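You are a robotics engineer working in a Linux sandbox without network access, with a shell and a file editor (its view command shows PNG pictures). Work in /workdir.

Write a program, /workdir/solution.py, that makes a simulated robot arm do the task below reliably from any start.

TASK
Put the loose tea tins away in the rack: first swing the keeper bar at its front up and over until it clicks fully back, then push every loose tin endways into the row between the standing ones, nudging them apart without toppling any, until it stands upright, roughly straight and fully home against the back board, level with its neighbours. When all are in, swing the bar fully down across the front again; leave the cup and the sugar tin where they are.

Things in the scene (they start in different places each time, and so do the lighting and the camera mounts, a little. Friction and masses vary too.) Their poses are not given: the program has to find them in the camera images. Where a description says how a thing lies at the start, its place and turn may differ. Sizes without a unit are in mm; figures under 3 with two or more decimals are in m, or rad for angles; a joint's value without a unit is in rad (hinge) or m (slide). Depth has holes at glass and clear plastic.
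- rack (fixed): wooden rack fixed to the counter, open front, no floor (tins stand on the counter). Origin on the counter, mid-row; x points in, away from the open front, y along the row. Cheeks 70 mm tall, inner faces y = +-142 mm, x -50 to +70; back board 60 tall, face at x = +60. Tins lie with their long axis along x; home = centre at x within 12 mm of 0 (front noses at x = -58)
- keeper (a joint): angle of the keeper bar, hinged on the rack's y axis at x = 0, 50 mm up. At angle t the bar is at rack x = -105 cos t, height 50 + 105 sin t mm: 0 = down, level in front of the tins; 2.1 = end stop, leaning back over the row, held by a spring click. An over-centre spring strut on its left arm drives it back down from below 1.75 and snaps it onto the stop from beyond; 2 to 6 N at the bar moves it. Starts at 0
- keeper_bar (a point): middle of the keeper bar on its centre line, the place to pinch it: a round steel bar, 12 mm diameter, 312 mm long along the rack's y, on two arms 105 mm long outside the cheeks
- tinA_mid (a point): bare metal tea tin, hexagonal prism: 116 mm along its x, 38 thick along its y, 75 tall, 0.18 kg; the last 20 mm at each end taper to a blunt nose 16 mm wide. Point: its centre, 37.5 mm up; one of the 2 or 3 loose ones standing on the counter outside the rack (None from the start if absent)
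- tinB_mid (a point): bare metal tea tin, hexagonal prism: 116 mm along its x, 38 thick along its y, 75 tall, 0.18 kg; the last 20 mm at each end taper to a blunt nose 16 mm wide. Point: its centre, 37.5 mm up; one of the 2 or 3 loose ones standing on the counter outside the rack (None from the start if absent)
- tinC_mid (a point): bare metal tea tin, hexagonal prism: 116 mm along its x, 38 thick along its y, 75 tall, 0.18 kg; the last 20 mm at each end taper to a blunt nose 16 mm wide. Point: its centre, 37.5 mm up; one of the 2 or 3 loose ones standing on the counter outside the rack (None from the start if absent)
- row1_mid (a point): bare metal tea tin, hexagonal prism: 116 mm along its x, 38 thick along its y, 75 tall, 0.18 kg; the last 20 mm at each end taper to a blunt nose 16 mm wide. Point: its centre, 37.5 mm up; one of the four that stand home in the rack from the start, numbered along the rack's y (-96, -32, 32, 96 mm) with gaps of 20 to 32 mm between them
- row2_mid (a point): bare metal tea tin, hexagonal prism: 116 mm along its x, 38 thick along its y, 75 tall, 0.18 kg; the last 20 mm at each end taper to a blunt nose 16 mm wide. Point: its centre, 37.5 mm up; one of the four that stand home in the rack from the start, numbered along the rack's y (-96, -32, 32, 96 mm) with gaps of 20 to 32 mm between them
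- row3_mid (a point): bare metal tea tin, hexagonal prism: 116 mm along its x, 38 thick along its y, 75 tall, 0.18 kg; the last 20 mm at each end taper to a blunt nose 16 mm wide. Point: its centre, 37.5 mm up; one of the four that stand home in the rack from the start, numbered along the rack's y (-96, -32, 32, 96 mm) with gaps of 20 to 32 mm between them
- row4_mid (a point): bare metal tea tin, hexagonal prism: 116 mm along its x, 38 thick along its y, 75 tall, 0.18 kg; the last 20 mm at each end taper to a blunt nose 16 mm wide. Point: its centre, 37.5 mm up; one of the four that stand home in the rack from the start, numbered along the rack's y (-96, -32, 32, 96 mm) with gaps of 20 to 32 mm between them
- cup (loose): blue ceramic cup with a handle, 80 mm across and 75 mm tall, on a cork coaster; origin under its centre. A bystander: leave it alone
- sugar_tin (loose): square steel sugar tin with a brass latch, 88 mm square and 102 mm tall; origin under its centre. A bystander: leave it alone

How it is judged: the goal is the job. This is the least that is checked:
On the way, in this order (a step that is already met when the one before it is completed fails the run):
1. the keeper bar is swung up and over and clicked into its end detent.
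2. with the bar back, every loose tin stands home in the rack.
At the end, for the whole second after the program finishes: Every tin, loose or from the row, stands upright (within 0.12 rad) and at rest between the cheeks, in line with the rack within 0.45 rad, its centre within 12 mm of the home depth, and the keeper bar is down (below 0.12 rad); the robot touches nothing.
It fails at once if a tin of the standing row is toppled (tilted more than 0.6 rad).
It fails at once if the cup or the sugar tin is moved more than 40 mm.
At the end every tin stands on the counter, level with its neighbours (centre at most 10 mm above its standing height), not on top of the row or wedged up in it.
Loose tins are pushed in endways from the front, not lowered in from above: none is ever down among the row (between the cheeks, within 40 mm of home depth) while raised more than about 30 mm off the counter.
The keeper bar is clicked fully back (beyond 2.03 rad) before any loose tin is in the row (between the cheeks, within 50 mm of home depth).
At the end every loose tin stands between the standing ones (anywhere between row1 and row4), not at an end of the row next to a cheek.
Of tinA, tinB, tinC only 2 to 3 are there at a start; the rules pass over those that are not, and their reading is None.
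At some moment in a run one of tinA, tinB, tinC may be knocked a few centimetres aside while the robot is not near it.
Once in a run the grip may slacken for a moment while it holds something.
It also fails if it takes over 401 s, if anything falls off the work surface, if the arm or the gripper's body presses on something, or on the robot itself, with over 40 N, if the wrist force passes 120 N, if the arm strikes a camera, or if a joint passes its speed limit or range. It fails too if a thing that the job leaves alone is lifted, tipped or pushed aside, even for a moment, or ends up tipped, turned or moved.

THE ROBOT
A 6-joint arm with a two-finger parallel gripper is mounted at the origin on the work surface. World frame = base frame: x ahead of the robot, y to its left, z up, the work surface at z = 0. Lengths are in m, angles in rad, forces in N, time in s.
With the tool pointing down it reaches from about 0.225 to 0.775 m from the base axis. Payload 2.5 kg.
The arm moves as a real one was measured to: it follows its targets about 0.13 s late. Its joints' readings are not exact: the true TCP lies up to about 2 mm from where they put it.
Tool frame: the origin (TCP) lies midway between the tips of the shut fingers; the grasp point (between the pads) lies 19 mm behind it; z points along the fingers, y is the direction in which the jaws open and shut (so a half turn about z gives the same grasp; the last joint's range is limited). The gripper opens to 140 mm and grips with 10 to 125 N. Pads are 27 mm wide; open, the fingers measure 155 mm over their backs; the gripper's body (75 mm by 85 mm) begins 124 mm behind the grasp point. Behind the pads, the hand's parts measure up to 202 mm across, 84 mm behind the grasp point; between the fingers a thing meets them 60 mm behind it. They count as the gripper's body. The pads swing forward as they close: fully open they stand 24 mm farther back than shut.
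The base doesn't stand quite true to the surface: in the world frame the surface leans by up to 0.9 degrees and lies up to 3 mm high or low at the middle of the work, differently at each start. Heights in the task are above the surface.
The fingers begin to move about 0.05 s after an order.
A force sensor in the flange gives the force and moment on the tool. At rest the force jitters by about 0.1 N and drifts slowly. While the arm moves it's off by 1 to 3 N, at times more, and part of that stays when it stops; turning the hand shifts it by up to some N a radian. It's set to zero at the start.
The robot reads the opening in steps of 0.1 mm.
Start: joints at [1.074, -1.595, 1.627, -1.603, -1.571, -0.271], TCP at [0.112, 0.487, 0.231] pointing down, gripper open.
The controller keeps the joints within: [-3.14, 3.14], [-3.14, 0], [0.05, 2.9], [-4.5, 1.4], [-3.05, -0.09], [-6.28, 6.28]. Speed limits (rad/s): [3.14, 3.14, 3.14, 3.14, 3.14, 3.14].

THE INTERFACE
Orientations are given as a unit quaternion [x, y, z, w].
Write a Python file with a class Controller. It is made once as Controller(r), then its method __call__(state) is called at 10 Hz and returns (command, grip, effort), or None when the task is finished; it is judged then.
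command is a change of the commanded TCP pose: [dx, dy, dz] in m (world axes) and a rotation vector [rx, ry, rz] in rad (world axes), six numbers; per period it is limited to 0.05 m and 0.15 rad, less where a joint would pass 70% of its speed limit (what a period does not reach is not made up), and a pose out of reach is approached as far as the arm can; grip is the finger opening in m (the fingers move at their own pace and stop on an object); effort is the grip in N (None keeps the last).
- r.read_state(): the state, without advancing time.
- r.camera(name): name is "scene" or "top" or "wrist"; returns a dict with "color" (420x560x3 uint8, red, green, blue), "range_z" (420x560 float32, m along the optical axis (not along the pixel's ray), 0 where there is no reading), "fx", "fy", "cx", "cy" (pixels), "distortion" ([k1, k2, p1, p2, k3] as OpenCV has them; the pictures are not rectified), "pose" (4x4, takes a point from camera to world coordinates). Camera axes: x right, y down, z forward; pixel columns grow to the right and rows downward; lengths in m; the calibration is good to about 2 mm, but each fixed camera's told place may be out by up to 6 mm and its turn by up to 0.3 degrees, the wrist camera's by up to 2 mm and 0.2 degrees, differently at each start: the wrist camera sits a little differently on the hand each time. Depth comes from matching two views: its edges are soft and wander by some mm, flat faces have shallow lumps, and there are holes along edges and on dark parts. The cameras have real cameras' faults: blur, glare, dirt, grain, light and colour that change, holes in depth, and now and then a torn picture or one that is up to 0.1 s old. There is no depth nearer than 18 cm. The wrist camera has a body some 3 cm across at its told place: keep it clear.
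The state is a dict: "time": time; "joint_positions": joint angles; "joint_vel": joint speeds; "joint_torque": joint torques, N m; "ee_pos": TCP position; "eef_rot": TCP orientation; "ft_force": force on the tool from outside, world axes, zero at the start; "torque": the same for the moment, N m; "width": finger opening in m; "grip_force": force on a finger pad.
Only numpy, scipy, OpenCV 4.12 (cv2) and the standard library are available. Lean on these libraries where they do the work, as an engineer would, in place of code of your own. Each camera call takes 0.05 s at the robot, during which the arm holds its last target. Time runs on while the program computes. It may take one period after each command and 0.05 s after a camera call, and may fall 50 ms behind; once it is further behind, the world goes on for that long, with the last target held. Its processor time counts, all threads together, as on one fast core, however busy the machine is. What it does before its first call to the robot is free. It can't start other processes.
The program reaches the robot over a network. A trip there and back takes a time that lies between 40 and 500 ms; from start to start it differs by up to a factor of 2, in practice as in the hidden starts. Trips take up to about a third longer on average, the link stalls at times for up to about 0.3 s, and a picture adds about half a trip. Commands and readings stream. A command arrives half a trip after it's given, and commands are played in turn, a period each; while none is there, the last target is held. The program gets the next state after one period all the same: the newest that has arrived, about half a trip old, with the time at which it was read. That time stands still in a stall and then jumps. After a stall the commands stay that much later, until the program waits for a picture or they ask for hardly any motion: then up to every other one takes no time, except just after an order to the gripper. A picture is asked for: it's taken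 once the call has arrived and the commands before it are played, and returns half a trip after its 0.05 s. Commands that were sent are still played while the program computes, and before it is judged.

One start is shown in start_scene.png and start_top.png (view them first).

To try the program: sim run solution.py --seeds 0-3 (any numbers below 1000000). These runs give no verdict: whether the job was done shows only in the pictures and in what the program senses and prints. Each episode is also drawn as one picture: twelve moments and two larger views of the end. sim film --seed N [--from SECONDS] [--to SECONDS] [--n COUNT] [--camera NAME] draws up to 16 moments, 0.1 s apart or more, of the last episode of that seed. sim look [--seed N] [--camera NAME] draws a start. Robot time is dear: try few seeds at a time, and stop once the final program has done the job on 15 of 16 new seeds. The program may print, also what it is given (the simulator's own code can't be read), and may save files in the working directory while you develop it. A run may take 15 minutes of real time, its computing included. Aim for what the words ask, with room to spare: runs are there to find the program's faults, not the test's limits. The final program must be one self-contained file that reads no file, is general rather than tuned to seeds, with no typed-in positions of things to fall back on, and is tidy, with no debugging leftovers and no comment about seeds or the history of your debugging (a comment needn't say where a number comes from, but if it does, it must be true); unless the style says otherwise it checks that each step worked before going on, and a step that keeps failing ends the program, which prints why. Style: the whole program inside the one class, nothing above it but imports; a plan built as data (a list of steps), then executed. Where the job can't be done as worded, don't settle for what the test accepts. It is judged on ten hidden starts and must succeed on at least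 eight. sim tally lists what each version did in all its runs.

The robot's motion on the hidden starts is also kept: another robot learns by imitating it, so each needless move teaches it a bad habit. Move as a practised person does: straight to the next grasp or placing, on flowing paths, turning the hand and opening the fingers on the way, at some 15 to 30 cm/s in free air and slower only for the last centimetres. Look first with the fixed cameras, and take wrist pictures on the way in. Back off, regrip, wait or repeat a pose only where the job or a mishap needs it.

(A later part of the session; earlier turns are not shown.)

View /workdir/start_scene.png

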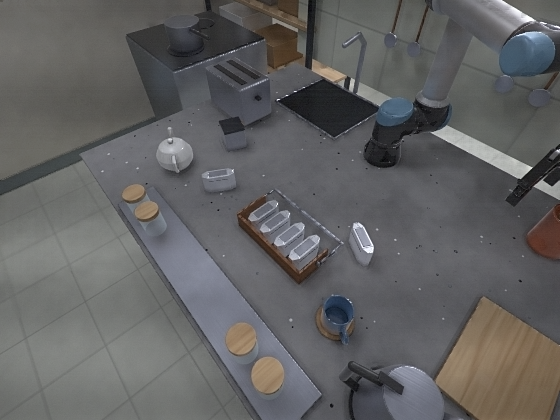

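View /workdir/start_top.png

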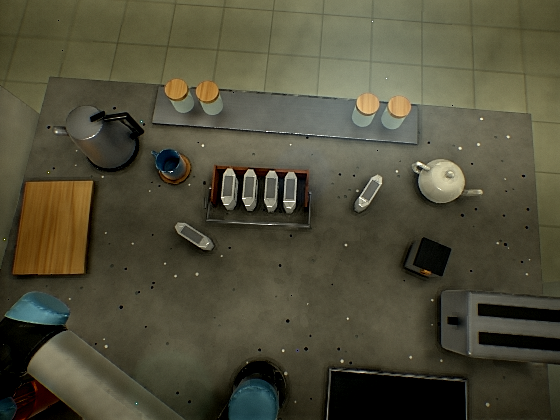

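```bash
cd /workdir; cat > solution.py <<'E'
import cv2
import numpy as np
from scipy import ndimage
from scipy.optimize import isotonic_regression, least_squares
from scipy.spatial.transform import Rotation


class Controller:
    """Opens the keeper bar, pushes the loose tea tins into the row and shuts the bar.

    Everything is worked out in the counter frame (the world frame, tilted onto the
    counter). Things have poses (x, y, yaw); the hand always points down and has poses
    (x, y, z, yaw). Steps are generators that yield one command per period.
    """

    class Failed(Exception):
        """A step did not work; the message says why."""

    PERIOD = 0.1
    TRIES = 3

    # Tins
    TIN_HALF_LENGTH = 0.058
    TIN_HALF_WIDTH = 0.019
    NOSE_HALF_WIDTH = 0.008
    TAPER = 0.020
    TIN_HEIGHT = 0.075

    # Rack
    ROW_START = (-0.096, -0.032, 0.032, 0.096)
    CHEEK_Y = 0.142
    BOARD_X = 0.060
    RACK_BOXES = (((0.060, -0.152, 0.0), (0.070, 0.152, 0.060)),
                  ((-0.050, 0.142, 0.0), (0.070, 0.152, 0.070)),
                  ((-0.050, -0.152, 0.0), (0.070, -0.142, 0.070)))
    HINGE_Z = 0.050
    BAR_ARM = 0.105
    BAR_RADIUS = 0.006
    BAR_STOP = 2.1

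    # Hand
    PAD_HALF_WIDTH = 0.0135
    PAD_THICKNESS = 0.0075
    BAR_OPENING, BAR_EFFORT, BAR_DEPTH = 0.036, 20.0, 0.024
    TIN_OPENING, TIN_EFFORT = 0.052, 60.0
    RELEASE_OPENING, PUSH_OPENING = 0.046, 0.006
    GRASP_BACK = 0.030      # a tin is held this far behind its centre...
    GRASP_Z = 0.038         # ...with the fingertips this far above its base
    HOVER_Z = 0.170         # clears the raised bar, and the wrist camera sees the whole row
    CARRY_LIFT = 0.010

    # Rack x of the TCP while a tin goes in: lining up, nose before the row, letting go
    LANE_X, MOUTH_X, RELEASE_X = -0.195, -0.158, -0.075

    # Motion
    FAST, CARRY, NEAR, SLOW = 0.28, 0.22, 0.12, 0.07
    ACCELERATION = 0.6
    METRIC = np.array([1.0, 1.0, 1.0, 0.21])    # a radian of yaw counts as 0.21 m of path

    def __init__(self, r):
        self.r = r
        self.state = None
        self.rays = {}
        self.tilt, self.origin = Rotation.identity(), np.zeros(3)
        self.pose = None                # commanded hand pose, counter frame
        self.sent = None                # commanded position and rotation, world frame
        self.grip, self.effort = self.BAR_OPENING, self.BAR_EFFORT
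        self.rack, self.rack_floor, self.bar_angle = None, 0.0, 0.0
        self.row = []                   # poses of the tins in the row, in order of rack y
        self.in_row_from_start = []     # one flag for each of them
        self.open_gaps = []             # gaps still to be filled, numbered along rack y
        self.loose = {}                 # poses of the tins still outside, by number
        self.clutter = None             # points on everything else that stands on the counter
        self.program = self.execute()

    def __call__(self, state):
        self.state = state
        return next(self.program, None)

    # ------------------------------------------------------------------ the plan

    def make_plan(self):
        """The job as a list of stages; a stage is a list of steps and is retried whole."""
        numbers = sorted(self.loose, key=lambda n: self.to_local(self.rack, self.loose[n][:2])[1])
        self.open_gaps = [0, 1, 2] if len(numbers) == 3 else [0, 2]
        gap_of = dict(zip(numbers, self.open_gaps))
        front = self.to_counter(self.rack, (self.LANE_X, 0.0))
        numbers.sort(key=lambda n: np.linalg.norm(self.loose[n][:2] - front))

        plan = [("open the bar", [(self.find_bar,),
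                                  (self.swing_bar, self.BAR_STOP - 0.06),
                                  (self.check_bar_back,)])]
        for n in numbers:
            gap = gap_of[n]
            plan.append((f"put tin {n + 1} into the row", [(self.pick, n, gap),
                                                           (self.insert, n, gap),
                                                           (self.push_home, n, gap)]))
            plan.append(("level the row", [(self.level_row,)]))
        plan.append(("shut the bar", [(self.swing_bar, 0.03), (self.check_bar_down,)]))
        return plan

    def execute(self):
        try:
            self.survey()
            for name, steps in self.make_plan():
                yield from self.run_stage(name, steps)
            print("Done: the tins are in the row and the bar is down.")
        except self.Failed as why:
            print(f"Stopped: {why}")

    def run_stage(self, name, steps):
        for attempt in range(1, self.TRIES + 1):
            try:
                for action, *args in steps:
                    yield from action(*args)
                return
            except self.Failed as why:
                print(f"Try {attempt} to {name} failed at {self.state['time']:.1f} s: {why}")
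                yield from self.recover()
        raise self.Failed(f"could not {name} in {self.TRIES} tries")

    # ------------------------------------------------------------------ the bar

    def bar_pose(self, angle):
        """Hand pose that pinches the middle of the bar at this keeper angle."""
        turn = np.copysign(np.pi / 2, self.pose[3] - self.rack[2])
        z = self.HINGE_Z + self.BAR_ARM * np.sin(angle) - self.BAR_DEPTH
        return self.at_rack(-self.BAR_ARM * np.cos(angle), 0.0, z, turn)

    def find_bar(self):
        """Stop above the bar, where the wrist camera sees it and a cheek, and refine the rack."""
        self.grip, self.effort = self.BAR_OPENING, self.BAR_EFFORT
        yield from self.move([(self.at_rack(-self.BAR_ARM, 0.055, self.HOVER_Z, np.pi / 2), self.FAST)])
        view = yield from self.wrist_view()
        self.fit_rack(view, with_bar=True)
        self.bar_angle = 0.0

    def swing_bar(self, goal):
        self.grip, self.effort = self.BAR_OPENING, self.BAR_EFFORT
        pinch = self.bar_pose(self.bar_angle)
        yield from self.move([(self.raised(pinch, 0.054), self.FAST), (pinch, self.NEAR)], limit=20.0)
        yield from self.close_on(2 * self.BAR_RADIUS, "the bar")
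        arc = np.array([self.bar_pose(a) for a in np.linspace(self.bar_angle, goal, 80)])
        yield from self.follow(arc, np.full(len(arc), 0.15), limit=45.0, holding="the bar")
        yield from self.open_to(self.BAR_OPENING)

    def check_bar_back(self):
        clear = self.raised(self.pose, 0.06)
        yield from self.move([(clear, self.FAST), (self.row_view_pose(), self.FAST)], blend=0.02)
        yield from self.inspect()
        if self.bar_angle < self.BAR_STOP - 0.05:
            raise self.Failed(f"the bar stands at {self.bar_angle:.2f} rad")

    def check_bar_down(self):
        yield from self.move([(self.raised(self.pose, 0.10), self.FAST)])
        view = yield from self.wrist_view()
        self.bar_angle = self.measure_bar(view)
        if self.bar_angle > 0.08:
            raise self.Failed(f"the bar stands at {self.bar_angle:.2f} rad")

    # ------------------------------------------------------------------ the tins

    def pick(self, n, gap):
        lane = self.lane(gap)[0]
        grasp = self.choose_grasp(n, lane)
        self.grip, self.effort = self.TIN_OPENING, self.TIN_EFFORT
        hover = np.r_[self.to_counter(grasp[[0, 1, 3]], (-0.025, 0.0)), self.HOVER_Z, grasp[3]]
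        yield from self.move([(hover, self.FAST)])
        view = yield from self.wrist_view()
        found = self.find_tins(view, self.loose[n][:2], 0.13, cell=0.003, least=0.45)
        if not found:
            raise self.Failed("the tin is not where it was seen")
        tin = min(found, key=lambda t: np.linalg.norm(t[:2] - self.loose[n][:2]))
        self.loose[n] = self.fit_tin(view, tin)
        grasp = self.grasp_pose(self.loose[n], grasp[3])
        grasp[2] += self.floor_at(view, grasp[:2])
        yield from self.move([(self.raised(grasp, 0.065), self.FAST), (grasp, self.NEAR)],
                             blend=0.025, limit=20.0)
        yield from self.close_on(2 * self.TIN_HALF_WIDTH, "the tin")

    def insert(self, n, gap):
        """Carry the tin to its gap and push it in as far as the fingers can follow."""
        lane, mouth, release = self.lane(gap)
        route = self.plan_carry(n, self.pose, lane)[1]
        points = [(p, self.CARRY) for p in route] + [(mouth, self.NEAR), (release, self.SLOW)]
        try:
            yield from self.move(points, blend=0.08, limit=35.0, holding="the tin")
        finally:
            hand = self.measured_pose()
            self.loose[n] = np.r_[self.to_counter(hand[[0, 1, 3]], (self.GRASP_BACK, 0.0)), hand[3]]
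        yield from self.open_to(self.RELEASE_OPENING)

    def push_home(self, n, gap):
        """Slide the fingers off the tin, shut them and push its nose the rest of the way."""
        y = self.to_local(self.rack, self.pose[:2])[1]
        x = self.RELEASE_X + self.GRASP_BACK - self.TIN_HALF_LENGTH - self.PAD_HALF_WIDTH - 0.007
        for _ in range(4):
            yield from self.move([(self.at_rack(x, y, self.GRASP_Z), self.NEAR)])
            self.grip, self.effort = self.PUSH_OPENING, 10.0
            if (yield from self.wait_for(lambda: self.state["width"] < self.PUSH_OPENING + 0.008, 1.2)):
                break
            yield from self.open_to(self.RELEASE_OPENING)
            x -= 0.03
        else:
            raise self.Failed("the fingers do not come off the tin")
        self.enter_in_row(n, gap, y)
        yield from self.push_nose(y)

    def push_nose(self, y):
        """Push the nose before the fingers until the tin meets the back board, and look."""
        x = self.BOARD_X - 2 * self.TIN_HALF_LENGTH - self.PAD_HALF_WIDTH
        try:
            yield from self.move([(self.at_rack(x - 0.008, y, self.GRASP_Z), self.SLOW),
                                  (self.at_rack(x, y, self.GRASP_Z), 0.03)], limit=30.0)
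        except self.Failed as why:
            print(f"Push cut short: {why}")
        yield from self.hold(1)
        back = self.pose.copy()
        back[:2] = self.to_counter(self.pose[[0, 1, 3]], (-0.010, 0.0))
        yield from self.move([(back, self.NEAR), (self.raised(back, 0.07), self.FAST),
                              (self.row_view_pose(), self.FAST)], blend=0.03)
        yield from self.inspect()

    def level_row(self):
        """Check that every tin is home, and push any that stands out."""
        for _ in range(len(self.row)):
            local = [self.in_rack(t) for t in self.row]
            tin = min(local, key=lambda t: t[0])
            if tin[0] > -0.006:
                return
            x, y = self.to_counter(tin, (-self.TIN_HALF_LENGTH, 0.0))
            behind = self.at_rack(x - self.PAD_HALF_WIDTH - 0.008, y, self.GRASP_Z)
            self.grip = self.PUSH_OPENING
            yield from self.move([(self.raised(behind, 0.07), self.FAST), (behind, self.NEAR)], limit=20.0)
            yield from self.push_nose(y)
        raise self.Failed("a tin still stands out of the row")

    def recover(self):
        """Let go, rise clear and look at everything again."""
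        if self.state["width"] < self.TIN_OPENING:
            yield from self.open_to(self.state["width"] + 0.012)
        up = self.pose.copy()
        up[2] = self.HOVER_Z + 0.01
        yield from self.move([(up, self.NEAR), (self.row_view_pose(), self.FAST)], blend=0.02)
        yield from self.inspect()

    # ------------------------------------------------------------------ planning

    def row_index(self, gap):
        """Index in the row of the first tin beyond this gap."""
        return int(np.flatnonzero(self.in_row_from_start)[gap + 1])

    def pack(self, wanted):
        """The places along the row nearest to the wanted ones at which tins have room."""
        offsets = np.arange(len(wanted)) * (2 * self.TIN_HALF_WIDTH + 0.0005)
        end = self.CHEEK_Y - self.TIN_HALF_WIDTH - 0.005
        packed = isotonic_regression(np.asarray(wanted) - offsets).x
        return np.clip(packed, -end, end - offsets[-1]) + offsets

    def lane(self, gap):
        """Hand poses for lining up, entering and letting go, leaving room for later tins."""
        row = [self.in_rack(t) for t in self.row]
        ys = [t[1] for t in row]
        middles = {g: (ys[self.row_index(g) - 1] + ys[self.row_index(g)]) / 2 for g in self.open_gaps}
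        wanted = sorted(ys + list(middles.values()))
        slot = self.pack(wanted)[wanted.index(middles[gap])]
        i = self.row_index(gap)
        right, left = (self.to_counter(t, (-self.TIN_HALF_LENGTH, 0.0))[1] for t in row[i - 1:i + 1])
        play = max((left - right) / 2 - 2 * self.NOSE_HALF_WIDTH - 0.008, 0.0)
        entry = np.clip(slot, (left + right) / 2 - play, (left + right) / 2 + play)
        return (self.at_rack(self.LANE_X, entry, self.GRASP_Z + self.CARRY_LIFT),
                self.at_rack(self.MOUTH_X, entry, self.GRASP_Z + 0.003),
                self.at_rack(self.RELEASE_X, slot, self.GRASP_Z + 0.002))

    def enter_in_row(self, n, gap, y):
        """Book the tin into the row and predict where its neighbours are nudged."""
        i = self.row_index(gap)
        ys = [self.in_rack(t)[1] for t in self.row]
        ys.insert(i, y)
        for k in range(i + 1, len(ys)):
            ys[k] = max(ys[k], ys[k - 1] + 2 * self.TIN_HALF_WIDTH)
        for k in range(i - 1, -1, -1):
            ys[k] = min(ys[k], ys[k + 1] - 2 * self.TIN_HALF_WIDTH)
        self.row = [np.r_[self.to_counter(self.rack, (0.0, v)), self.rack[2]] for v in ys]
        self.in_row_from_start.insert(i, False)
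        self.open_gaps.remove(gap)
        del self.loose[n]

    def grasp_pose(self, tin, near_yaw):
        yaw = near_yaw + (tin[2] - near_yaw + np.pi / 2) % np.pi - np.pi / 2
        return np.r_[self.to_counter((*tin[:2], yaw), (-self.GRASP_BACK, 0.0)), self.GRASP_Z, yaw]

    def choose_grasp(self, n, lane):
        """Hold the tin by the end that leaves room for the fingers and gives the better carry."""
        short_turn = self.grasp_pose(self.loose[n], self.rack[2])
        long_turn = self.grasp_pose(self.loose[n], short_turn[3] - np.copysign(np.pi, short_turn[3] - self.rack[2]))
        room = self.clearance_map(n, 0.03)

        def cost(grasp):
            reach = self.TIN_OPENING / 2 + self.PAD_THICKNESS
            fingers = self.to_counter(grasp[[0, 1, 3]], [(0.0, -reach), (0.0, reach)])
            pinch = np.maximum(0.018 - room(fingers), 0.0).sum()
            turn = self.METRIC[3] * abs(grasp[3] - self.pose[3])
            return self.plan_carry(n, grasp, lane)[0] + 0.3 * turn + 60 * pinch

        return min((short_turn, long_turn), key=cost)

    def clearance_map(self, n, height, cell=0.004, extent=1.0):
        """A function giving the distance to the nearest thing above this height, tin n apart."""
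        gx, gy = np.meshgrid(np.arange(-0.056, 0.057, cell / 2), np.arange(-0.018, 0.019, cell / 2))
        footprint = np.c_[gx.ravel(), gy.ravel()]
        footprint = footprint[self.tin_distance((0.0, 0.0, 0.0), footprint) < 0]
        points = [self.clutter[self.clutter[:, 2] > height, :2]]
        if height < self.TIN_HEIGHT:
            points += [self.to_counter(t, footprint) for k, t in self.loose.items() if k != n]
            gx, gy = np.meshgrid(np.arange(-0.058, 0.07, cell / 2), np.arange(-0.18, 0.18, cell / 2))
            points.append(self.to_counter(self.rack, np.c_[gx.ravel(), gy.ravel()]))
        size = int(2 * extent / cell)
        free = np.ones((size, size), np.uint8)
        free[tuple(np.clip(np.rint((np.vstack(points) + extent) / cell).astype(int), 0, size - 1).T)] = 0
        distance = cv2.distanceTransform(free, cv2.DIST_L2, 5) * cell
        return lambda xy: ndimage.map_coordinates(distance, np.moveaxis((xy + extent) / cell, -1, 0),
                                                  order=1, mode="nearest")

    def plan_carry(self, n, start, lane):
        """Cost and way points of a carry just above the counter, around whatever is in the way."""
        low, tall = self.clearance_map(n, 0.02), self.clearance_map(n, 0.115)
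        lifted = self.raised(start, self.CARRY_LIFT)
        steps = np.arange(-0.21, 0.22, 0.03)
        vias = np.array([(lifted[0] + dx, lifted[1] + dy, lifted[2], lifted[3] + f * (lane[3] - lifted[3]))
                         for dx in steps for dy in steps for f in (0.0, 0.35, 0.7, 1.0)]
                        + [(lifted + lane) / 2])
        u = np.linspace(0.0, 1.0, 16)[:, None]
        first, second = vias - lifted, lane - vias
        poses = np.concatenate([lifted + u * first[:, None], vias[:, None] + u * second[:, None]], axis=1)
        axis = np.stack([np.cos(poses[..., 3]), np.sin(poses[..., 3])], axis=-1)
        side = axis[..., ::-1] * (-1.0, 1.0)
        discs = [(low, -0.015, 0.0, 0.013), (low, 0.0, 0.0, 0.032), (low, 0.035, 0.0, 0.019),
                 (low, 0.060, 0.0, 0.019), (low, 0.078, 0.0, 0.011),
                 (tall, 0.0, -0.035, 0.035), (tall, 0.0, 0.035, 0.035)]
        gaps = np.array([room(poses[..., :2] + a * axis + b * side) - radius for room, a, b, radius in discs])
        allowed = np.minimum(gaps[:, :1, :1], 0.03)
        crowding = np.maximum(allowed - gaps, 0.0).max(axis=(0, 2))
        too_near = np.maximum(0.30 - np.hypot(vias[:, 0], vias[:, 1]), 0.0)
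        length = np.linalg.norm(first * self.METRIC, axis=1) + np.linalg.norm(second * self.METRIC, axis=1)
        cost = length + 15 * crowding + 15 * too_near
        cost[-1] -= 0.01
        best = int(np.argmin(cost))
        return cost[best], [lifted, vias[best], lane]

    # ------------------------------------------------------------------ looking

    def survey(self):
        """Find the counter, the rack, the loose tins and the clutter with the fixed cameras."""
        pictures = [(name, self.r.camera(name)) for name in ("top", "scene")]
        slope_x, slope_y, height = np.mean([self.view_of(*p)["floor"] for p in pictures], axis=0)
        self.tilt, self.origin = Rotation.from_rotvec([slope_y, -slope_x, 0.0]), np.array([0.0, 0.0, height])
        self.pose = self.measured_pose()
        self.sent = (np.array(self.state["ee_pos"]), Rotation.from_quat(self.state["eef_rot"]))
        for _ in range(self.TRIES):
            top, scene = (self.view_of(*p) for p in pictures)
            if self.find_rack(top) or self.find_rack(scene):
                tins = self.find_loose(top)
                tins += [t for t in self.find_loose(scene)
                         if all(np.linalg.norm(t[:2] - known[:2]) > 0.035 for known in tins)]
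                if len(tins) in (2, 3):
                    self.loose = dict(enumerate(tins))
                    self.map_clutter(top)
                    return
            pictures = [(name, self.r.camera(name)) for name in ("top", "scene")]
        raise self.Failed("the fixed cameras do not show the rack and two or three loose tins")

    def inspect(self):
        """Measure rack, bar and row with the wrist camera, and see if a loose tin has moved."""
        for _ in range(self.TRIES):
            view = yield from self.wrist_view()
            try:
                self.fit_rack(view, with_bar=False)
                self.fit_row(view)
                self.bar_angle = self.measure_bar(view)
                break
            except self.Failed as why:
                trouble = why
        else:
            raise trouble
        if self.loose:
            for tin in self.find_loose(self.view_of("top", self.r.camera("top"))):
                n = min(self.loose, key=lambda k: np.linalg.norm(self.loose[k][:2] - tin[:2]))
                self.loose[n] = tin

    def row_view_pose(self):
        y = np.clip(self.to_local(self.rack, self.pose[:2])[1], -0.02, 0.055)
        return self.at_rack(-0.060, y, self.HOVER_Z)

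    def wrist_view(self):
        yield from self.wait_for(lambda: self.lag() < 0.003, 2.0)
        return self.view_of("wrist", self.r.camera("wrist"))

    def view_of(self, name, picture):
        """Turn a picture into points (x, y, height above the counter) and tin-top evidence.

        Each pixel's ray is cut with the plane of the tin tops ("cut"); its "label" is 1
        if the ray ends there, -1 if it passes on below and 0 if something hides the plane.
        """
        depth = picture["range_z"]
        if name not in self.rays:
            matrix = np.array([[picture["fx"], 0, picture["cx"]], [0, picture["fy"], picture["cy"]], [0, 0, 1]])
            pixels = np.indices(depth.shape)[::-1].reshape(2, -1).T.astype(np.float32)
            flat = cv2.undistortPoints(pixels[:, None], matrix, np.asarray(picture["distortion"], float))
            self.rays[name] = np.c_[flat[:, 0], np.ones(len(flat))].reshape(*depth.shape, 3)
        turn = self.tilt.inv().as_matrix()
        eye = turn @ (picture["pose"][:3, 3] - self.origin)
        seen = depth > 0
        points = (self.rays[name][seen] * depth[seen, None]) @ (turn @ picture["pose"][:3, :3]).T + eye
        if name == "wrist":
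            error = self.mount_error(points)
            points, eye = points[points[:, 2] < self.pose[2] - 0.012] - error, eye - error
        else:
            reach = np.hypot(points[:, 0], points[:, 1])
            points = points[(points[:, 0] > 0.1) & (reach > 0.2) & (reach < 0.95) & (points[:, 2] > -0.03)]
        floor = self.fit_floor(points[np.hypot(points[:, 0], points[:, 1]) < 0.78])
        points[:, 2] -= points[:, :2] @ floor[:2] + floor[2]
        eye[2] -= eye[:2] @ floor[:2] + floor[2]
        above = points[:, 2] - self.TIN_HEIGHT
        share = (eye[2] - self.TIN_HEIGHT) / (eye[2] - points[:, 2])
        band = 0.004 if name == "wrist" else 0.013
        return {"points": points, "floor": floor, "cut": eye[:2] + (points[:, :2] - eye[:2]) * share[:, None],
                "label": np.where(above < -band, -1, above < band)}

    def mount_error(self, points):
        """How far the wrist camera misplaces things, judged by where it sees the pads' front edges."""
        hand = self.pose[[0, 1, 3]]
        pads = self.to_local(hand, points[abs(points[:, 2] - self.pose[2] - 0.018) < 0.011, :2])
        middle = (self.state["width"] + self.PAD_THICKNESS) / 2
        errors = []
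        for y in (-middle, middle):
            offsets = pads - (self.PAD_HALF_WIDTH, y)
            edge = offsets[(abs(offsets[:, 0]) < 0.004) & (abs(offsets[:, 1]) < 0.0065)]
            if len(edge) < 60:
                return np.zeros(3)
            errors.append(np.median(edge, axis=0))
        return np.r_[self.to_counter((0.0, 0.0, hand[2]), np.mean(errors, axis=0)), 0.0]

    def fit_floor(self, points):
        """Slopes in x and y and height at the origin of the counter's plane."""
        points = points[abs(points[:, 2]) < 0.03][::12]
        if len(points) < 200:
            raise self.Failed("the picture does not show the counter")
        design = np.c_[points[:, :2], np.ones(len(points))]
        plane = np.array([0.0, 0.0, np.median(points[:, 2])])
        for band in (0.010, 0.007, 0.005, 0.004):
            near = abs(design @ plane - points[:, 2]) < band
            plane = np.linalg.lstsq(design[near], points[near, 2], rcond=None)[0]
        return plane

    @staticmethod
    def floor_at(view, xy):
        return view["floor"] @ np.r_[xy, 1.0]

    def tin_distance(self, tin, xy):
        """Signed distance from the outline of a tin, negative inside."""
        x, y = np.abs(self.to_local(tin, xy)).T
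        rise = self.TIN_HALF_WIDTH - self.NOSE_HALF_WIDTH
        x = x - self.TIN_HALF_LENGTH
        taper = (x * rise + (y - self.NOSE_HALF_WIDTH) * self.TAPER) / np.hypot(rise, self.TAPER)
        return np.maximum(np.maximum(x, y - self.TIN_HALF_WIDTH), taper)

    def match(self, view, centre, reach, cell, offsets, yaws, least):
        """Poses at which tins standing at these sideways offsets fit the view, best first."""
        edges = [c + np.arange(-reach, reach + cell / 2, cell) for c in centre]
        size = len(edges[0])
        index = np.rint((view["cut"] - centre + reach) / cell).astype(int)
        within = ((index >= 0) & (index < size)).all(axis=1)
        flat = index[within] @ (size, 1)
        evidence = np.bincount(flat, view["label"][within], size * size)
        evidence /= np.maximum(np.bincount(flat, minlength=size * size), 1)
        evidence = evidence.reshape(size, size).astype(np.float32)
        half = int((max(offsets) + self.TIN_HALF_LENGTH + 0.02) / cell)
        grid = (np.indices((2 * half + 1,) * 2).reshape(2, -1).T - half) * cell
        scores = []
        for yaw in yaws:
            local = self.to_local((0.0, 0.0, yaw), grid)
            distance = np.min([self.tin_distance((0.0, y, 0.0), local) for y in offsets], axis=0)
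            inside, ring = distance < -0.002, (distance > 0.003) & (distance < 0.014)
            kernel = (inside / inside.sum() - ring / ring.sum()).reshape(2 * half + 1, -1) / 2
            scores.append(cv2.filter2D(evidence, -1, kernel, borderType=cv2.BORDER_CONSTANT))
        score, which = np.max(scores, axis=0), np.argmax(scores, axis=0)
        peaks = np.argwhere((score > least) & (score == ndimage.maximum_filter(score, int(0.06 / cell) | 1)))
        return [np.array([edges[0][i], edges[1][j], yaws[which[i, j]]])
                for i, j in sorted(peaks, key=lambda p: -score[tuple(p)])]

    def find_tins(self, view, centre, reach, cell, least):
        """Rough poses of the upright tins outside the row."""
        tins = self.match(view, centre, reach, cell, [0.0], np.radians(np.arange(0, 180, 12)), least)
        return [t for t in tins if (abs(self.in_rack(t)[:2]) > (0.04, self.CHEEK_Y)).any()]

    def find_loose(self, view):
        return [self.fit_tin(view, t) for t in self.find_tins(view, np.array([0.4, 0.0]), 0.72, 0.005, 0.6)]

    def find_rack(self, view):
        """Place the rack by the four tins that stand in it; it opens towards the robot."""
        found = self.match(view, np.array([0.5, 0.0]), 0.5, 0.005, self.ROW_START,
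                           np.radians(np.arange(-45, 46, 5)), 0.45)
        if not found:
            return False
        self.row = [self.fit_tin(view, np.r_[self.to_counter(found[0], (0.0, y)), found[0][2]])
                    for y in self.ROW_START]
        self.in_row_from_start = [True] * len(self.row)
        centres = np.array(self.row)[:, :2]
        along = np.polyfit(self.ROW_START, centres, 1)[0]
        self.rack = np.r_[centres.mean(axis=0), np.arctan2(-along[0], along[1])]
        return True

    def map_clutter(self, view):
        points = view["points"]
        keep = (points[:, 2] > 0.02) & (points[:, 2] < 0.3)
        keep &= np.linalg.norm(points[:, :2] - self.pose[:2], axis=1) > 0.13
        keep &= (abs(self.to_local(self.rack, points[:, :2]) + (0.02, 0.0)) > (0.12, 0.19)).any(axis=1)
        for tin in self.loose.values():
            keep &= (self.tin_distance(tin, view["cut"]) > 0.012) | (points[:, 2] > self.TIN_HEIGHT + 0.012)
            keep &= self.tin_distance(tin, points[:, :2]) > 0.010
        self.clutter = points[keep]

    def fit_tin(self, view, guess, others=()):
        """Move a tin's outline until it holds the tin-top pixels and none that look past it."""
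        near = (abs(view["cut"] - guess[:2]) < 0.085).all(axis=1) & (view["label"] != 0)
        cut, label = view["cut"][near], view["label"][near]
        keep = abs(self.tin_distance(guess, cut)) < 0.012
        cut, label = cut[keep], label[keep]
        for other in others:
            keep = (label < 0) | (self.tin_distance(other, cut) > 0.001)
            cut, label = cut[keep], label[keep]
        stride = len(cut) // 2500 + 1
        cut, label = cut[::stride], label[::stride]

        def misfit(shift):
            wrong = label * self.tin_distance(guess + shift * (0.001, 0.001, 0.02), cut) * 1000
            return np.r_[np.logaddexp(0.0, 2 * wrong) / 2, 0.1 * shift]

        shift = least_squares(misfit, np.zeros(3), loss="cauchy", f_scale=2.0, xtol=1e-2, ftol=1e-3).x
        return guess + shift * (0.001, 0.001, 0.02)

    def fit_row(self, view):
        near = (abs(self.to_local(self.rack, view["cut"])) < (0.14, self.CHEEK_Y - 0.001)).all(axis=1)
        view = {key: view[key][near][::2] for key in ("cut", "label")}
        row = list(self.row)
        for _ in range(6):
            before = np.array(row)
            for i in range(len(row)):
                row[i] = self.fit_tin(view, row[i], row[max(i - 1, 0):i] + row[i + 1:i + 2])
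            if abs((np.array(row) - before) * (1.0, 1.0, 0.05)).max() < 0.002:
                break
        for tin in row:
            labels = view["label"][self.tin_distance(tin, view["cut"]) < -0.003]
            if len(labels) < 50 or labels.mean() < 0.5:
                raise self.Failed("a tin of the row is not seen standing")
        self.row = row

    def fit_rack(self, view, with_bar):
        """Fit the back board, the cheeks and perhaps the lowered bar to the wrist camera's points."""
        def distance(rack, points):
            local = np.c_[self.to_local(rack, points[:, :2]), points[:, 2]]
            parts = []
            for low, high in self.RACK_BOXES:
                beyond = np.maximum(low - local, local - high)
                parts.append(np.linalg.norm(np.maximum(beyond, 0.0), axis=1) + np.minimum(beyond.max(axis=1), 0.0))
            if with_bar:
                parts.append(np.hypot(local[:, 0] + self.BAR_ARM, local[:, 2] - self.HINGE_Z) - self.BAR_RADIUS)
            return np.min(parts, axis=0)

        points = view["points"]
        points = points[(points[:, 2] > 0.015) & (points[:, 2] < 0.072)][::3]
        rack = self.rack
        for band in (0.014, 0.003):
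            near = points[distance(rack, points) < band]
            if len(near) < 300:
                raise self.Failed("the wrist camera does not see the rack")
            for tin in self.row:
                near = near[self.tin_distance(tin, near[:, :2]) > 0.004]
            near = near[::len(near) // 1500 + 1]
            scale = np.array([0.001, 0.001, 0.01])
            fit = least_squares(lambda s: np.r_[1000 * distance(rack + s * scale, near), 0.1 * s], np.zeros(3),
                                loss="cauchy", f_scale=band * 200, xtol=1e-2, ftol=1e-4)
            rack = rack + fit.x * scale
        self.row = [np.r_[self.to_counter(rack, self.in_rack(t)[:2]), t[2] + rack[2] - self.rack[2]]
                    for t in self.row]
        self.rack = rack
        self.rack_floor = self.floor_at(view, self.to_counter(rack, (-0.05, 0.0)))

    def measure_bar(self, view):
        """The keeper angle, from the points that lie on the circle the bar travels."""
        x, y = self.to_local(self.rack, view["points"][:, :2]).T
        z = view["points"][:, 2] - self.HINGE_Z
        angle = np.arctan2(z, -x)
        on_bar = (abs(np.hypot(x, z) - self.BAR_ARM) < 0.009) & (abs(y) < 0.13) & (angle > -0.2) & (angle < 2.3)
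        if on_bar.sum() < 100:
            return 0.0
        x, z = x[on_bar][::4], z[on_bar][::4]

        def misfit(a):
            return 1000 * (np.hypot(x + self.BAR_ARM * np.cos(a), z - self.BAR_ARM * np.sin(a)) - self.BAR_RADIUS)

        start = np.arctan2(np.median(z) - self.BAR_RADIUS, -np.median(x))
        return least_squares(misfit, [start], loss="soft_l1", xtol=1e-3).x[0]

    # ------------------------------------------------------------------ frames

    @staticmethod
    def to_counter(frame, xy):
        c, s = np.cos(frame[2]), np.sin(frame[2])
        return np.asarray(xy) @ np.array([[c, s], [-s, c]]) + np.asarray(frame[:2])

    @staticmethod
    def to_local(frame, xy):
        c, s = np.cos(frame[2]), np.sin(frame[2])
        return (np.asarray(xy) - np.asarray(frame[:2])) @ np.array([[c, -s], [s, c]])

    def in_rack(self, tin):
        return np.r_[self.to_local(self.rack, tin[:2]), tin[2] - self.rack[2]]

    def at_rack(self, x, y, z, turn=0.0):
        return np.r_[self.to_counter(self.rack, (x, y)), self.rack_floor + z, self.rack[2] + turn]

    @staticmethod
    def raised(pose, height):
        return pose + (0.0, 0.0, height, 0.0)

    def measured_pose(self):
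        position = self.tilt.inv().apply(self.state["ee_pos"] - self.origin)
        ahead = (self.tilt.inv() * Rotation.from_quat(self.state["eef_rot"])).apply([1.0, 0.0, 0.0])
        yaw = np.arctan2(ahead[1], ahead[0])
        if self.pose is not None:
            yaw = self.pose[3] + (yaw - self.pose[3] + np.pi) % (2 * np.pi) - np.pi
        return np.r_[position, yaw]

    def lag(self):
        return np.linalg.norm((self.measured_pose() - self.pose) * self.METRIC)

    # ------------------------------------------------------------------ moving

    def command(self, pose):
        position = self.tilt.apply(pose[:3]) + self.origin
        rotation = self.tilt * Rotation.from_euler("xz", [np.pi, pose[3]])
        change = np.r_[position - self.sent[0], (rotation * self.sent[1].inv()).as_rotvec()]
        self.pose, self.sent = np.array(pose), (position, rotation)
        return change, self.grip, self.effort

    def hold(self, periods):
        for _ in range(periods):
            yield self.command(self.pose)

    def wait_for(self, condition, timeout):
        for _ in range(int(timeout / self.PERIOD)):
            if condition():
                return True
            yield self.command(self.pose)
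        return condition()

    def close_on(self, width, what):
        yield from self.hold(1)
        self.grip = 0.0
        gripping = yield from self.wait_for(
            lambda: self.state["grip_force"] > 0.4 * self.effort and self.state["width"] < width + 0.004, 2.0)
        if not gripping or self.state["width"] < width - 0.005:
            raise self.Failed(f"the fingers did not close on {what}")

    def open_to(self, width):
        yield from self.hold(1)
        self.grip = width
        yield from self.hold(2)

    def move(self, points, blend=0.03, **guards):
        """Move through (pose, speed on the way there) points, rounding the corners."""
        poses = [self.pose] + [p for p, _ in points]
        path, speeds = [self.pose[None]], [[points[0][1]]]
        for i, (corner, speed) in enumerate(points):
            leave = arrive = corner
            if i + 1 < len(points):
                before, after = poses[i] - corner, poses[i + 2] - corner
                arrive, leave = (corner + leg * min(0.5, blend / (np.linalg.norm(leg * self.METRIC) + 1e-9))
                                 for leg in (before, after))
            path.append(np.linspace(path[-1][-1], arrive, 40))
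            speeds.append(np.full(40, speed))
            if i + 1 < len(points):
                u = np.linspace(0.0, 1.0, 20)[:, None]
                path.append((1 - u) ** 2 * arrive + 2 * u * (1 - u) * corner + u ** 2 * leave)
                speeds.append(np.linspace(speed, points[i + 1][1], 20))
        yield from self.follow(np.vstack(path), np.concatenate(speeds), **guards)

    def follow(self, path, speeds, limit=None, holding=None):
        """Run along a dense path from rest to rest; stop if pressed or if the grasp is lost."""
        distinct = np.r_[True, np.linalg.norm(np.diff(path, axis=0) * self.METRIC, axis=1) > 1e-7]
        path, speeds = path[distinct], speeds[distinct]
        if len(path) < 3:
            return
        legs = np.diff(path, axis=0) * self.METRIC
        lengths = np.linalg.norm(legs, axis=1)
        bend = np.linalg.norm(np.diff(legs / lengths[:, None], axis=0), axis=1) * 2 / (lengths[1:] + lengths[:-1])
        squared = np.r_[0.0, np.minimum(speeds[1:-1] ** 2, 1.5 * self.ACCELERATION / (bend + 1e-9)), 0.0]
        budget = 2 * self.ACCELERATION * np.r_[0.0, np.cumsum(lengths)]
        squared = np.minimum(np.minimum.accumulate(squared - budget) + budget,
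                             np.minimum.accumulate((squared + budget)[::-1])[::-1] - budget)
        speed = np.sqrt(np.maximum(squared, 0.0))
        times = np.r_[0.0, np.cumsum(2 * lengths / (speed[1:] + speed[:-1]))]
        force, width = np.array(self.state["ft_force"]), self.state["width"]
        for t in np.linspace(0.0, times[-1], int(np.ceil(times[-1] / self.PERIOD)) + 1)[1:]:
            yield self.command([np.interp(t, times, column) for column in path.T])
            if holding and self.state["width"] < width - 0.007:
                raise self.Failed(f"{holding} slipped out of the fingers")
            if limit and np.linalg.norm(self.state["ft_force"] - force) > limit:
                yield self.command(self.pose + np.clip(self.measured_pose() - self.pose, -0.04, 0.04))
                raise self.Failed(f"the hand met more than {limit:.0f} N")
E
cat > devtail.py <<'E'

import pickle, time as _t
_Base = Controller
class Controller(_Base):
    def __init__(s, r):
        class W:
            def camera(_, n):
                p = r.camera(n); s.pics.append((n, p, s.state, None if s.pose is None else s.pose.copy(), s.stepname)); return p
            def read_state(_): return r.read_state()
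        s.pics=[]; s.log=[]; s.stepname=''; s.notes=[]
        for nm in 'find_bar swing_bar check_bar_back check_bar_down pick insert push_home push_nose level_row recover'.split():
            def wrap(f, nm=nm):
                def g(*a):
                    s.stepname=nm
                    yield from f(*a)
                return g
            setattr(s, nm, wrap(getattr(s, nm)))
        super().__init__(W())
    def inspect(s):
        yield from super().inspect()
        print('t %.1f'%s.state['time'],'rack',(s.rack*1000).round(1),'fl %.1f'%(s.rack_floor*1000),'bar %.3f'%s.bar_angle,'row',' '.join('(%.0f %.0f %.2f)'%(*(s.in_rack(t)[:2]*1000),s.in_rack(t)[2]) for t in s.row))
    def __call__(s, st):
        t0=_t.process_time(); old={k:v.copy() for k,v in s.loose.items()}; r0=s.rack
        try: c = super().__call__(st)
        except Exception:
            import traceback; print(traceback.format_exc()); c=None
        for k,v in s.loose.items():
            if k in old and s.stepname!='insert' and np.linalg.norm(v[:2]-old[k][:2])>0.012: print('tin',k,'moved',((v-old[k])*1000).round(),s.stepname)
        s.log.append((st, None if s.pose is None else s.pose.copy(), s.grip, s.stepname, _t.process_time()-t0, s.rack, s.measured_pose(), {k:v.copy() for k,v in s.loose.items()}))
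        if c is None:
            fn='run_%d'%(_t.time_ns()//1000%10**10)
            print(fn,'bar %.3f'%s.bar_angle, 'maxF',{n:round(max(np.linalg.norm(l[0]['ft_force']) for l in s.log if l[3]==n)) for n in dict.fromkeys(l[3] for l in s.log)})
            pickle.dump(dict(pics=s.pics,log=s.log,tilt=s.tilt,origin=s.origin,clutter=s.clutter),open('/workdir/data/%s.pkl'%fn,'wb'))
        return c
E
cat > t1.py <<'E'
import pickle,glob,numpy as np,cv2,time
from solution import Controller
np.set_printoptions(precision=3,suppress=True,linewidth=170)
out=[]
for f in sorted(glob.glob('data/cap_*.pkl')):
    d=pickle.load(open(f,'rb'))
    class R:
        def camera(s,n): return d[n][0]
    c=Controller(R());c.state=d['st'];t=time.process_time();c.survey();print('t',time.process_time()-t,c.rack,[c.in_rack(t)[:2] for t in c.row],len(c.loose))
    for cam in('top','scene'): print('  ',cam,c.find_loose(c.view_of(cam,d[cam][0])))
    I=np.zeros((400,600,3),np.uint8)
    px=lambda p:(int((.6-p[1])/.002),int((.9-p[0])/.002))
    for p in c.clutter: cv2.circle(I,px(p),0,(0,255,255) if p[2]<.115 else (0,0,255))
    H=np.array([(58,8),(38,19),(-38,19),(-58,8),(-58,-8),(-38,-19),(38,-19),(58,-8)])/1000
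    def dr(t,col): cv2.polylines(I,[np.array([px(p) for p in c.to_counter(t,H)])],True,col)
    for t in c.row: dr(t,(255,255,255))
    c.pose[3]=c.rack[2]
    for name,steps in c.make_plan():
        if name.startswith('put'):
            _,n,g=steps[0];t=time.process_time();lane=c.lane(g);gr=c.choose_grasp(n,lane[0]);cost,route=c.plan_carry(n,gr,lane[0]);print('   plan',time.process_time()-t,cost,gr)
            route=route+[lane[1]]
            for a,b in zip(route,route[1:]):
                cv2.line(I,px(a),px(b),(255,0,255))
                for u in np.linspace(0,1,5):
                    p=a+u*(b-a);dr(np.r_[c.to_counter(p[[0,1,3]],(.03,0)),p[3]],(0,120,0))
            dr(c.loose[n],(255,255,0));c.enter_in_row(n,g,c.to_local(c.rack,lane[2][:2])[1])
    out.append(I)
out.append(out[0]*0)
cv2.imwrite('a.png',np.vstack([np.hstack(out[i:i+3]) for i in(0,3,6)]))
E
OMP_NUM_THREADS=1 python3 t1.py
```

View /workdir/a.png

```text
t 0.333983605 [ 0.667 -0.004 -0.104] [array([-0.   , -0.095]), array([ 0.001, -0.033]), array([-0.   ,  0.032]), array([0.   , 0.096])] 3
   top [array([ 0.488,  0.34 , -0.057]), array([ 0.337, -0.3  ,  0.068]), array([ 0.566, -0.279,  1.742])]
   scene [array([ 0.49 ,  0.348, -0.095]), array([ 0.567, -0.273,  1.702])]
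   plan 0.03549350099999993 0.40037755683467613 [ 0.561 -0.25   0.038 -1.399]
   plan 0.03452584000000003 0.24524928563342674 [ 0.458  0.341  0.038 -0.057]
   plan 0.034255429999999976 0.28632956525884407 [ 0.307 -0.302  0.038  0.068]
t 0.32593395599999997 [ 0.679 -0.135  0.019] [array([-0.   , -0.096]), array([ 0.   , -0.033]), array([-0.   ,  0.033]), array([0.   , 0.095])] 2
   top [array([0.333, 0.299, 1.025]), array([ 0.471, -0.193,  1.856])]
   scene [array([0.338, 0.307, 1.017]), array([ 0.48 , -0.183,  1.764])]
   plan 0.03734044300000017 0.267663641301481 [ 0.462 -0.164  0.038 -1.286]
   plan 0.03737466300000003 0.42907110647065394 [0.317 0.273 0.038 1.025]
t 0.340150733 [ 0.626  0.086 -0.107] [array([ 0.   , -0.094]), array([-0.001, -0.031]), array([0.002, 0.03 ]), array([-0.001,  0.095])] 3
   top [array([ 0.582, -0.373,  1.732]), array([ 0.348, -0.274,  2.77 ]), array([0.418, 0.337, 0.445])]
   scene [array([0.416, 0.342, 0.403]), array([ 0.576, -0.365,  1.635])]
   plan 0.036398112000000094 0.18503908371673905 [0.391 0.324 0.038 0.445]
   plan 0.036350121999999985 0.38331454839614176 [ 0.32  -0.263  0.038 -0.372]
   plan 0.03554770100000004 0.510697973835368 [ 0.577 -0.344  0.038 -1.41 ]
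t 0.3155165440000003 [0.562 0.116 0.108] [array([-0.001, -0.095]), array([ 0.002, -0.033]), array([0.   , 0.034]), array([-0.001,  0.094])] 2
   top [array([0.389, 0.358, 2.24 ]), array([ 0.491, -0.324,  2.347])]
   scene [array([0.405, 0.358, 2.242]), array([ 0.505, -0.324,  2.359])]
   plan 0.035429040999999994 0.2978020342249078 [ 0.371  0.382  0.038 -0.902]
   plan 0.034467249999999616 0.385379268719044 [ 0.47  -0.303  0.038 -0.794]
t 0.3078252949999998 [ 0.638  0.07  -0.016] [array([-0.   , -0.093]), array([ 0.001, -0.035]), array([-0.001,  0.035]), array([0.   , 0.093])] 2
   top [array([ 0.417, -0.297,  1.514]), array([ 0.64 , -0.268,  2.174])]
   scene [array([ 0.649, -0.265,  2.105]), array([ 0.427, -0.294,  1.465])]
   plan 0.03546299099999972 0.42730373615118866 [ 0.419 -0.267  0.038 -1.627]
   plan 0.03443419900000011 0.499598003716954 [ 0.623 -0.243  0.038 -0.968]
t 0.3109130979999999 [ 0.673 -0.063 -0.098] [array([-0.001, -0.097]), array([ 0.001, -0.032]), array([0.001, 0.033]), array([-0.001,  0.097])] 2
   top [array([0.456, 0.462, 2.359]), array([ 0.499, -0.493,  1.802])]
   scene [array([0.46 , 0.467, 2.421]), array([ 0.508, -0.489,  1.687])]
   plan 0.03593968199999997 0.6003603179074339 [ 0.506 -0.523  0.038  1.802]
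   plan 0.035637281000000076 0.47670262611561043 [ 0.435  0.483  0.038 -0.782]
t 0.3349475360000005 [ 0.648  0.009 -0.07 ] [array([-0.001, -0.094]), array([ 0.002, -0.033]), array([0.   , 0.031]), array([-0.001,  0.096])] 3
   top [array([ 0.513, -0.491,  2.445]), array([ 0.368, -0.216,  0.923]), array([0.557, 0.238, 0.48 ])]
   scene [array([0.56 , 0.248, 0.431]), array([ 0.376, -0.207,  0.926])]
   plan 0.03573027100000026 0.19908237106758575 [0.53  0.225 0.038 0.48 ]
   plan 0.03616872199999932 0.3425281394524507 [ 0.35  -0.24   0.038  0.923]
   plan 0.03692127299999992 0.5536735569511044 [ 0.49  -0.472  0.038 -0.697]
t 0.32647210599999976 [ 0.597  0.007 -0.049] [array([-0.   , -0.097]), array([-0.001, -0.03 ]), array([0.001, 0.033]), array([-0.001,  0.095])] 2
   top [array([0.546, 0.246, 2.602]), array([ 0.419, -0.262,  2.33 ])]
   scene [array([0.551, 0.25 , 2.606]), array([ 0.431, -0.254,  2.389])]
   plan 0.036429081999999724 0.2912784276156246 [ 0.52   0.261  0.038 -0.539]
   plan 0.03622941199999996 0.24115014702968707 [ 0.399 -0.24   0.038 -0.812]
```

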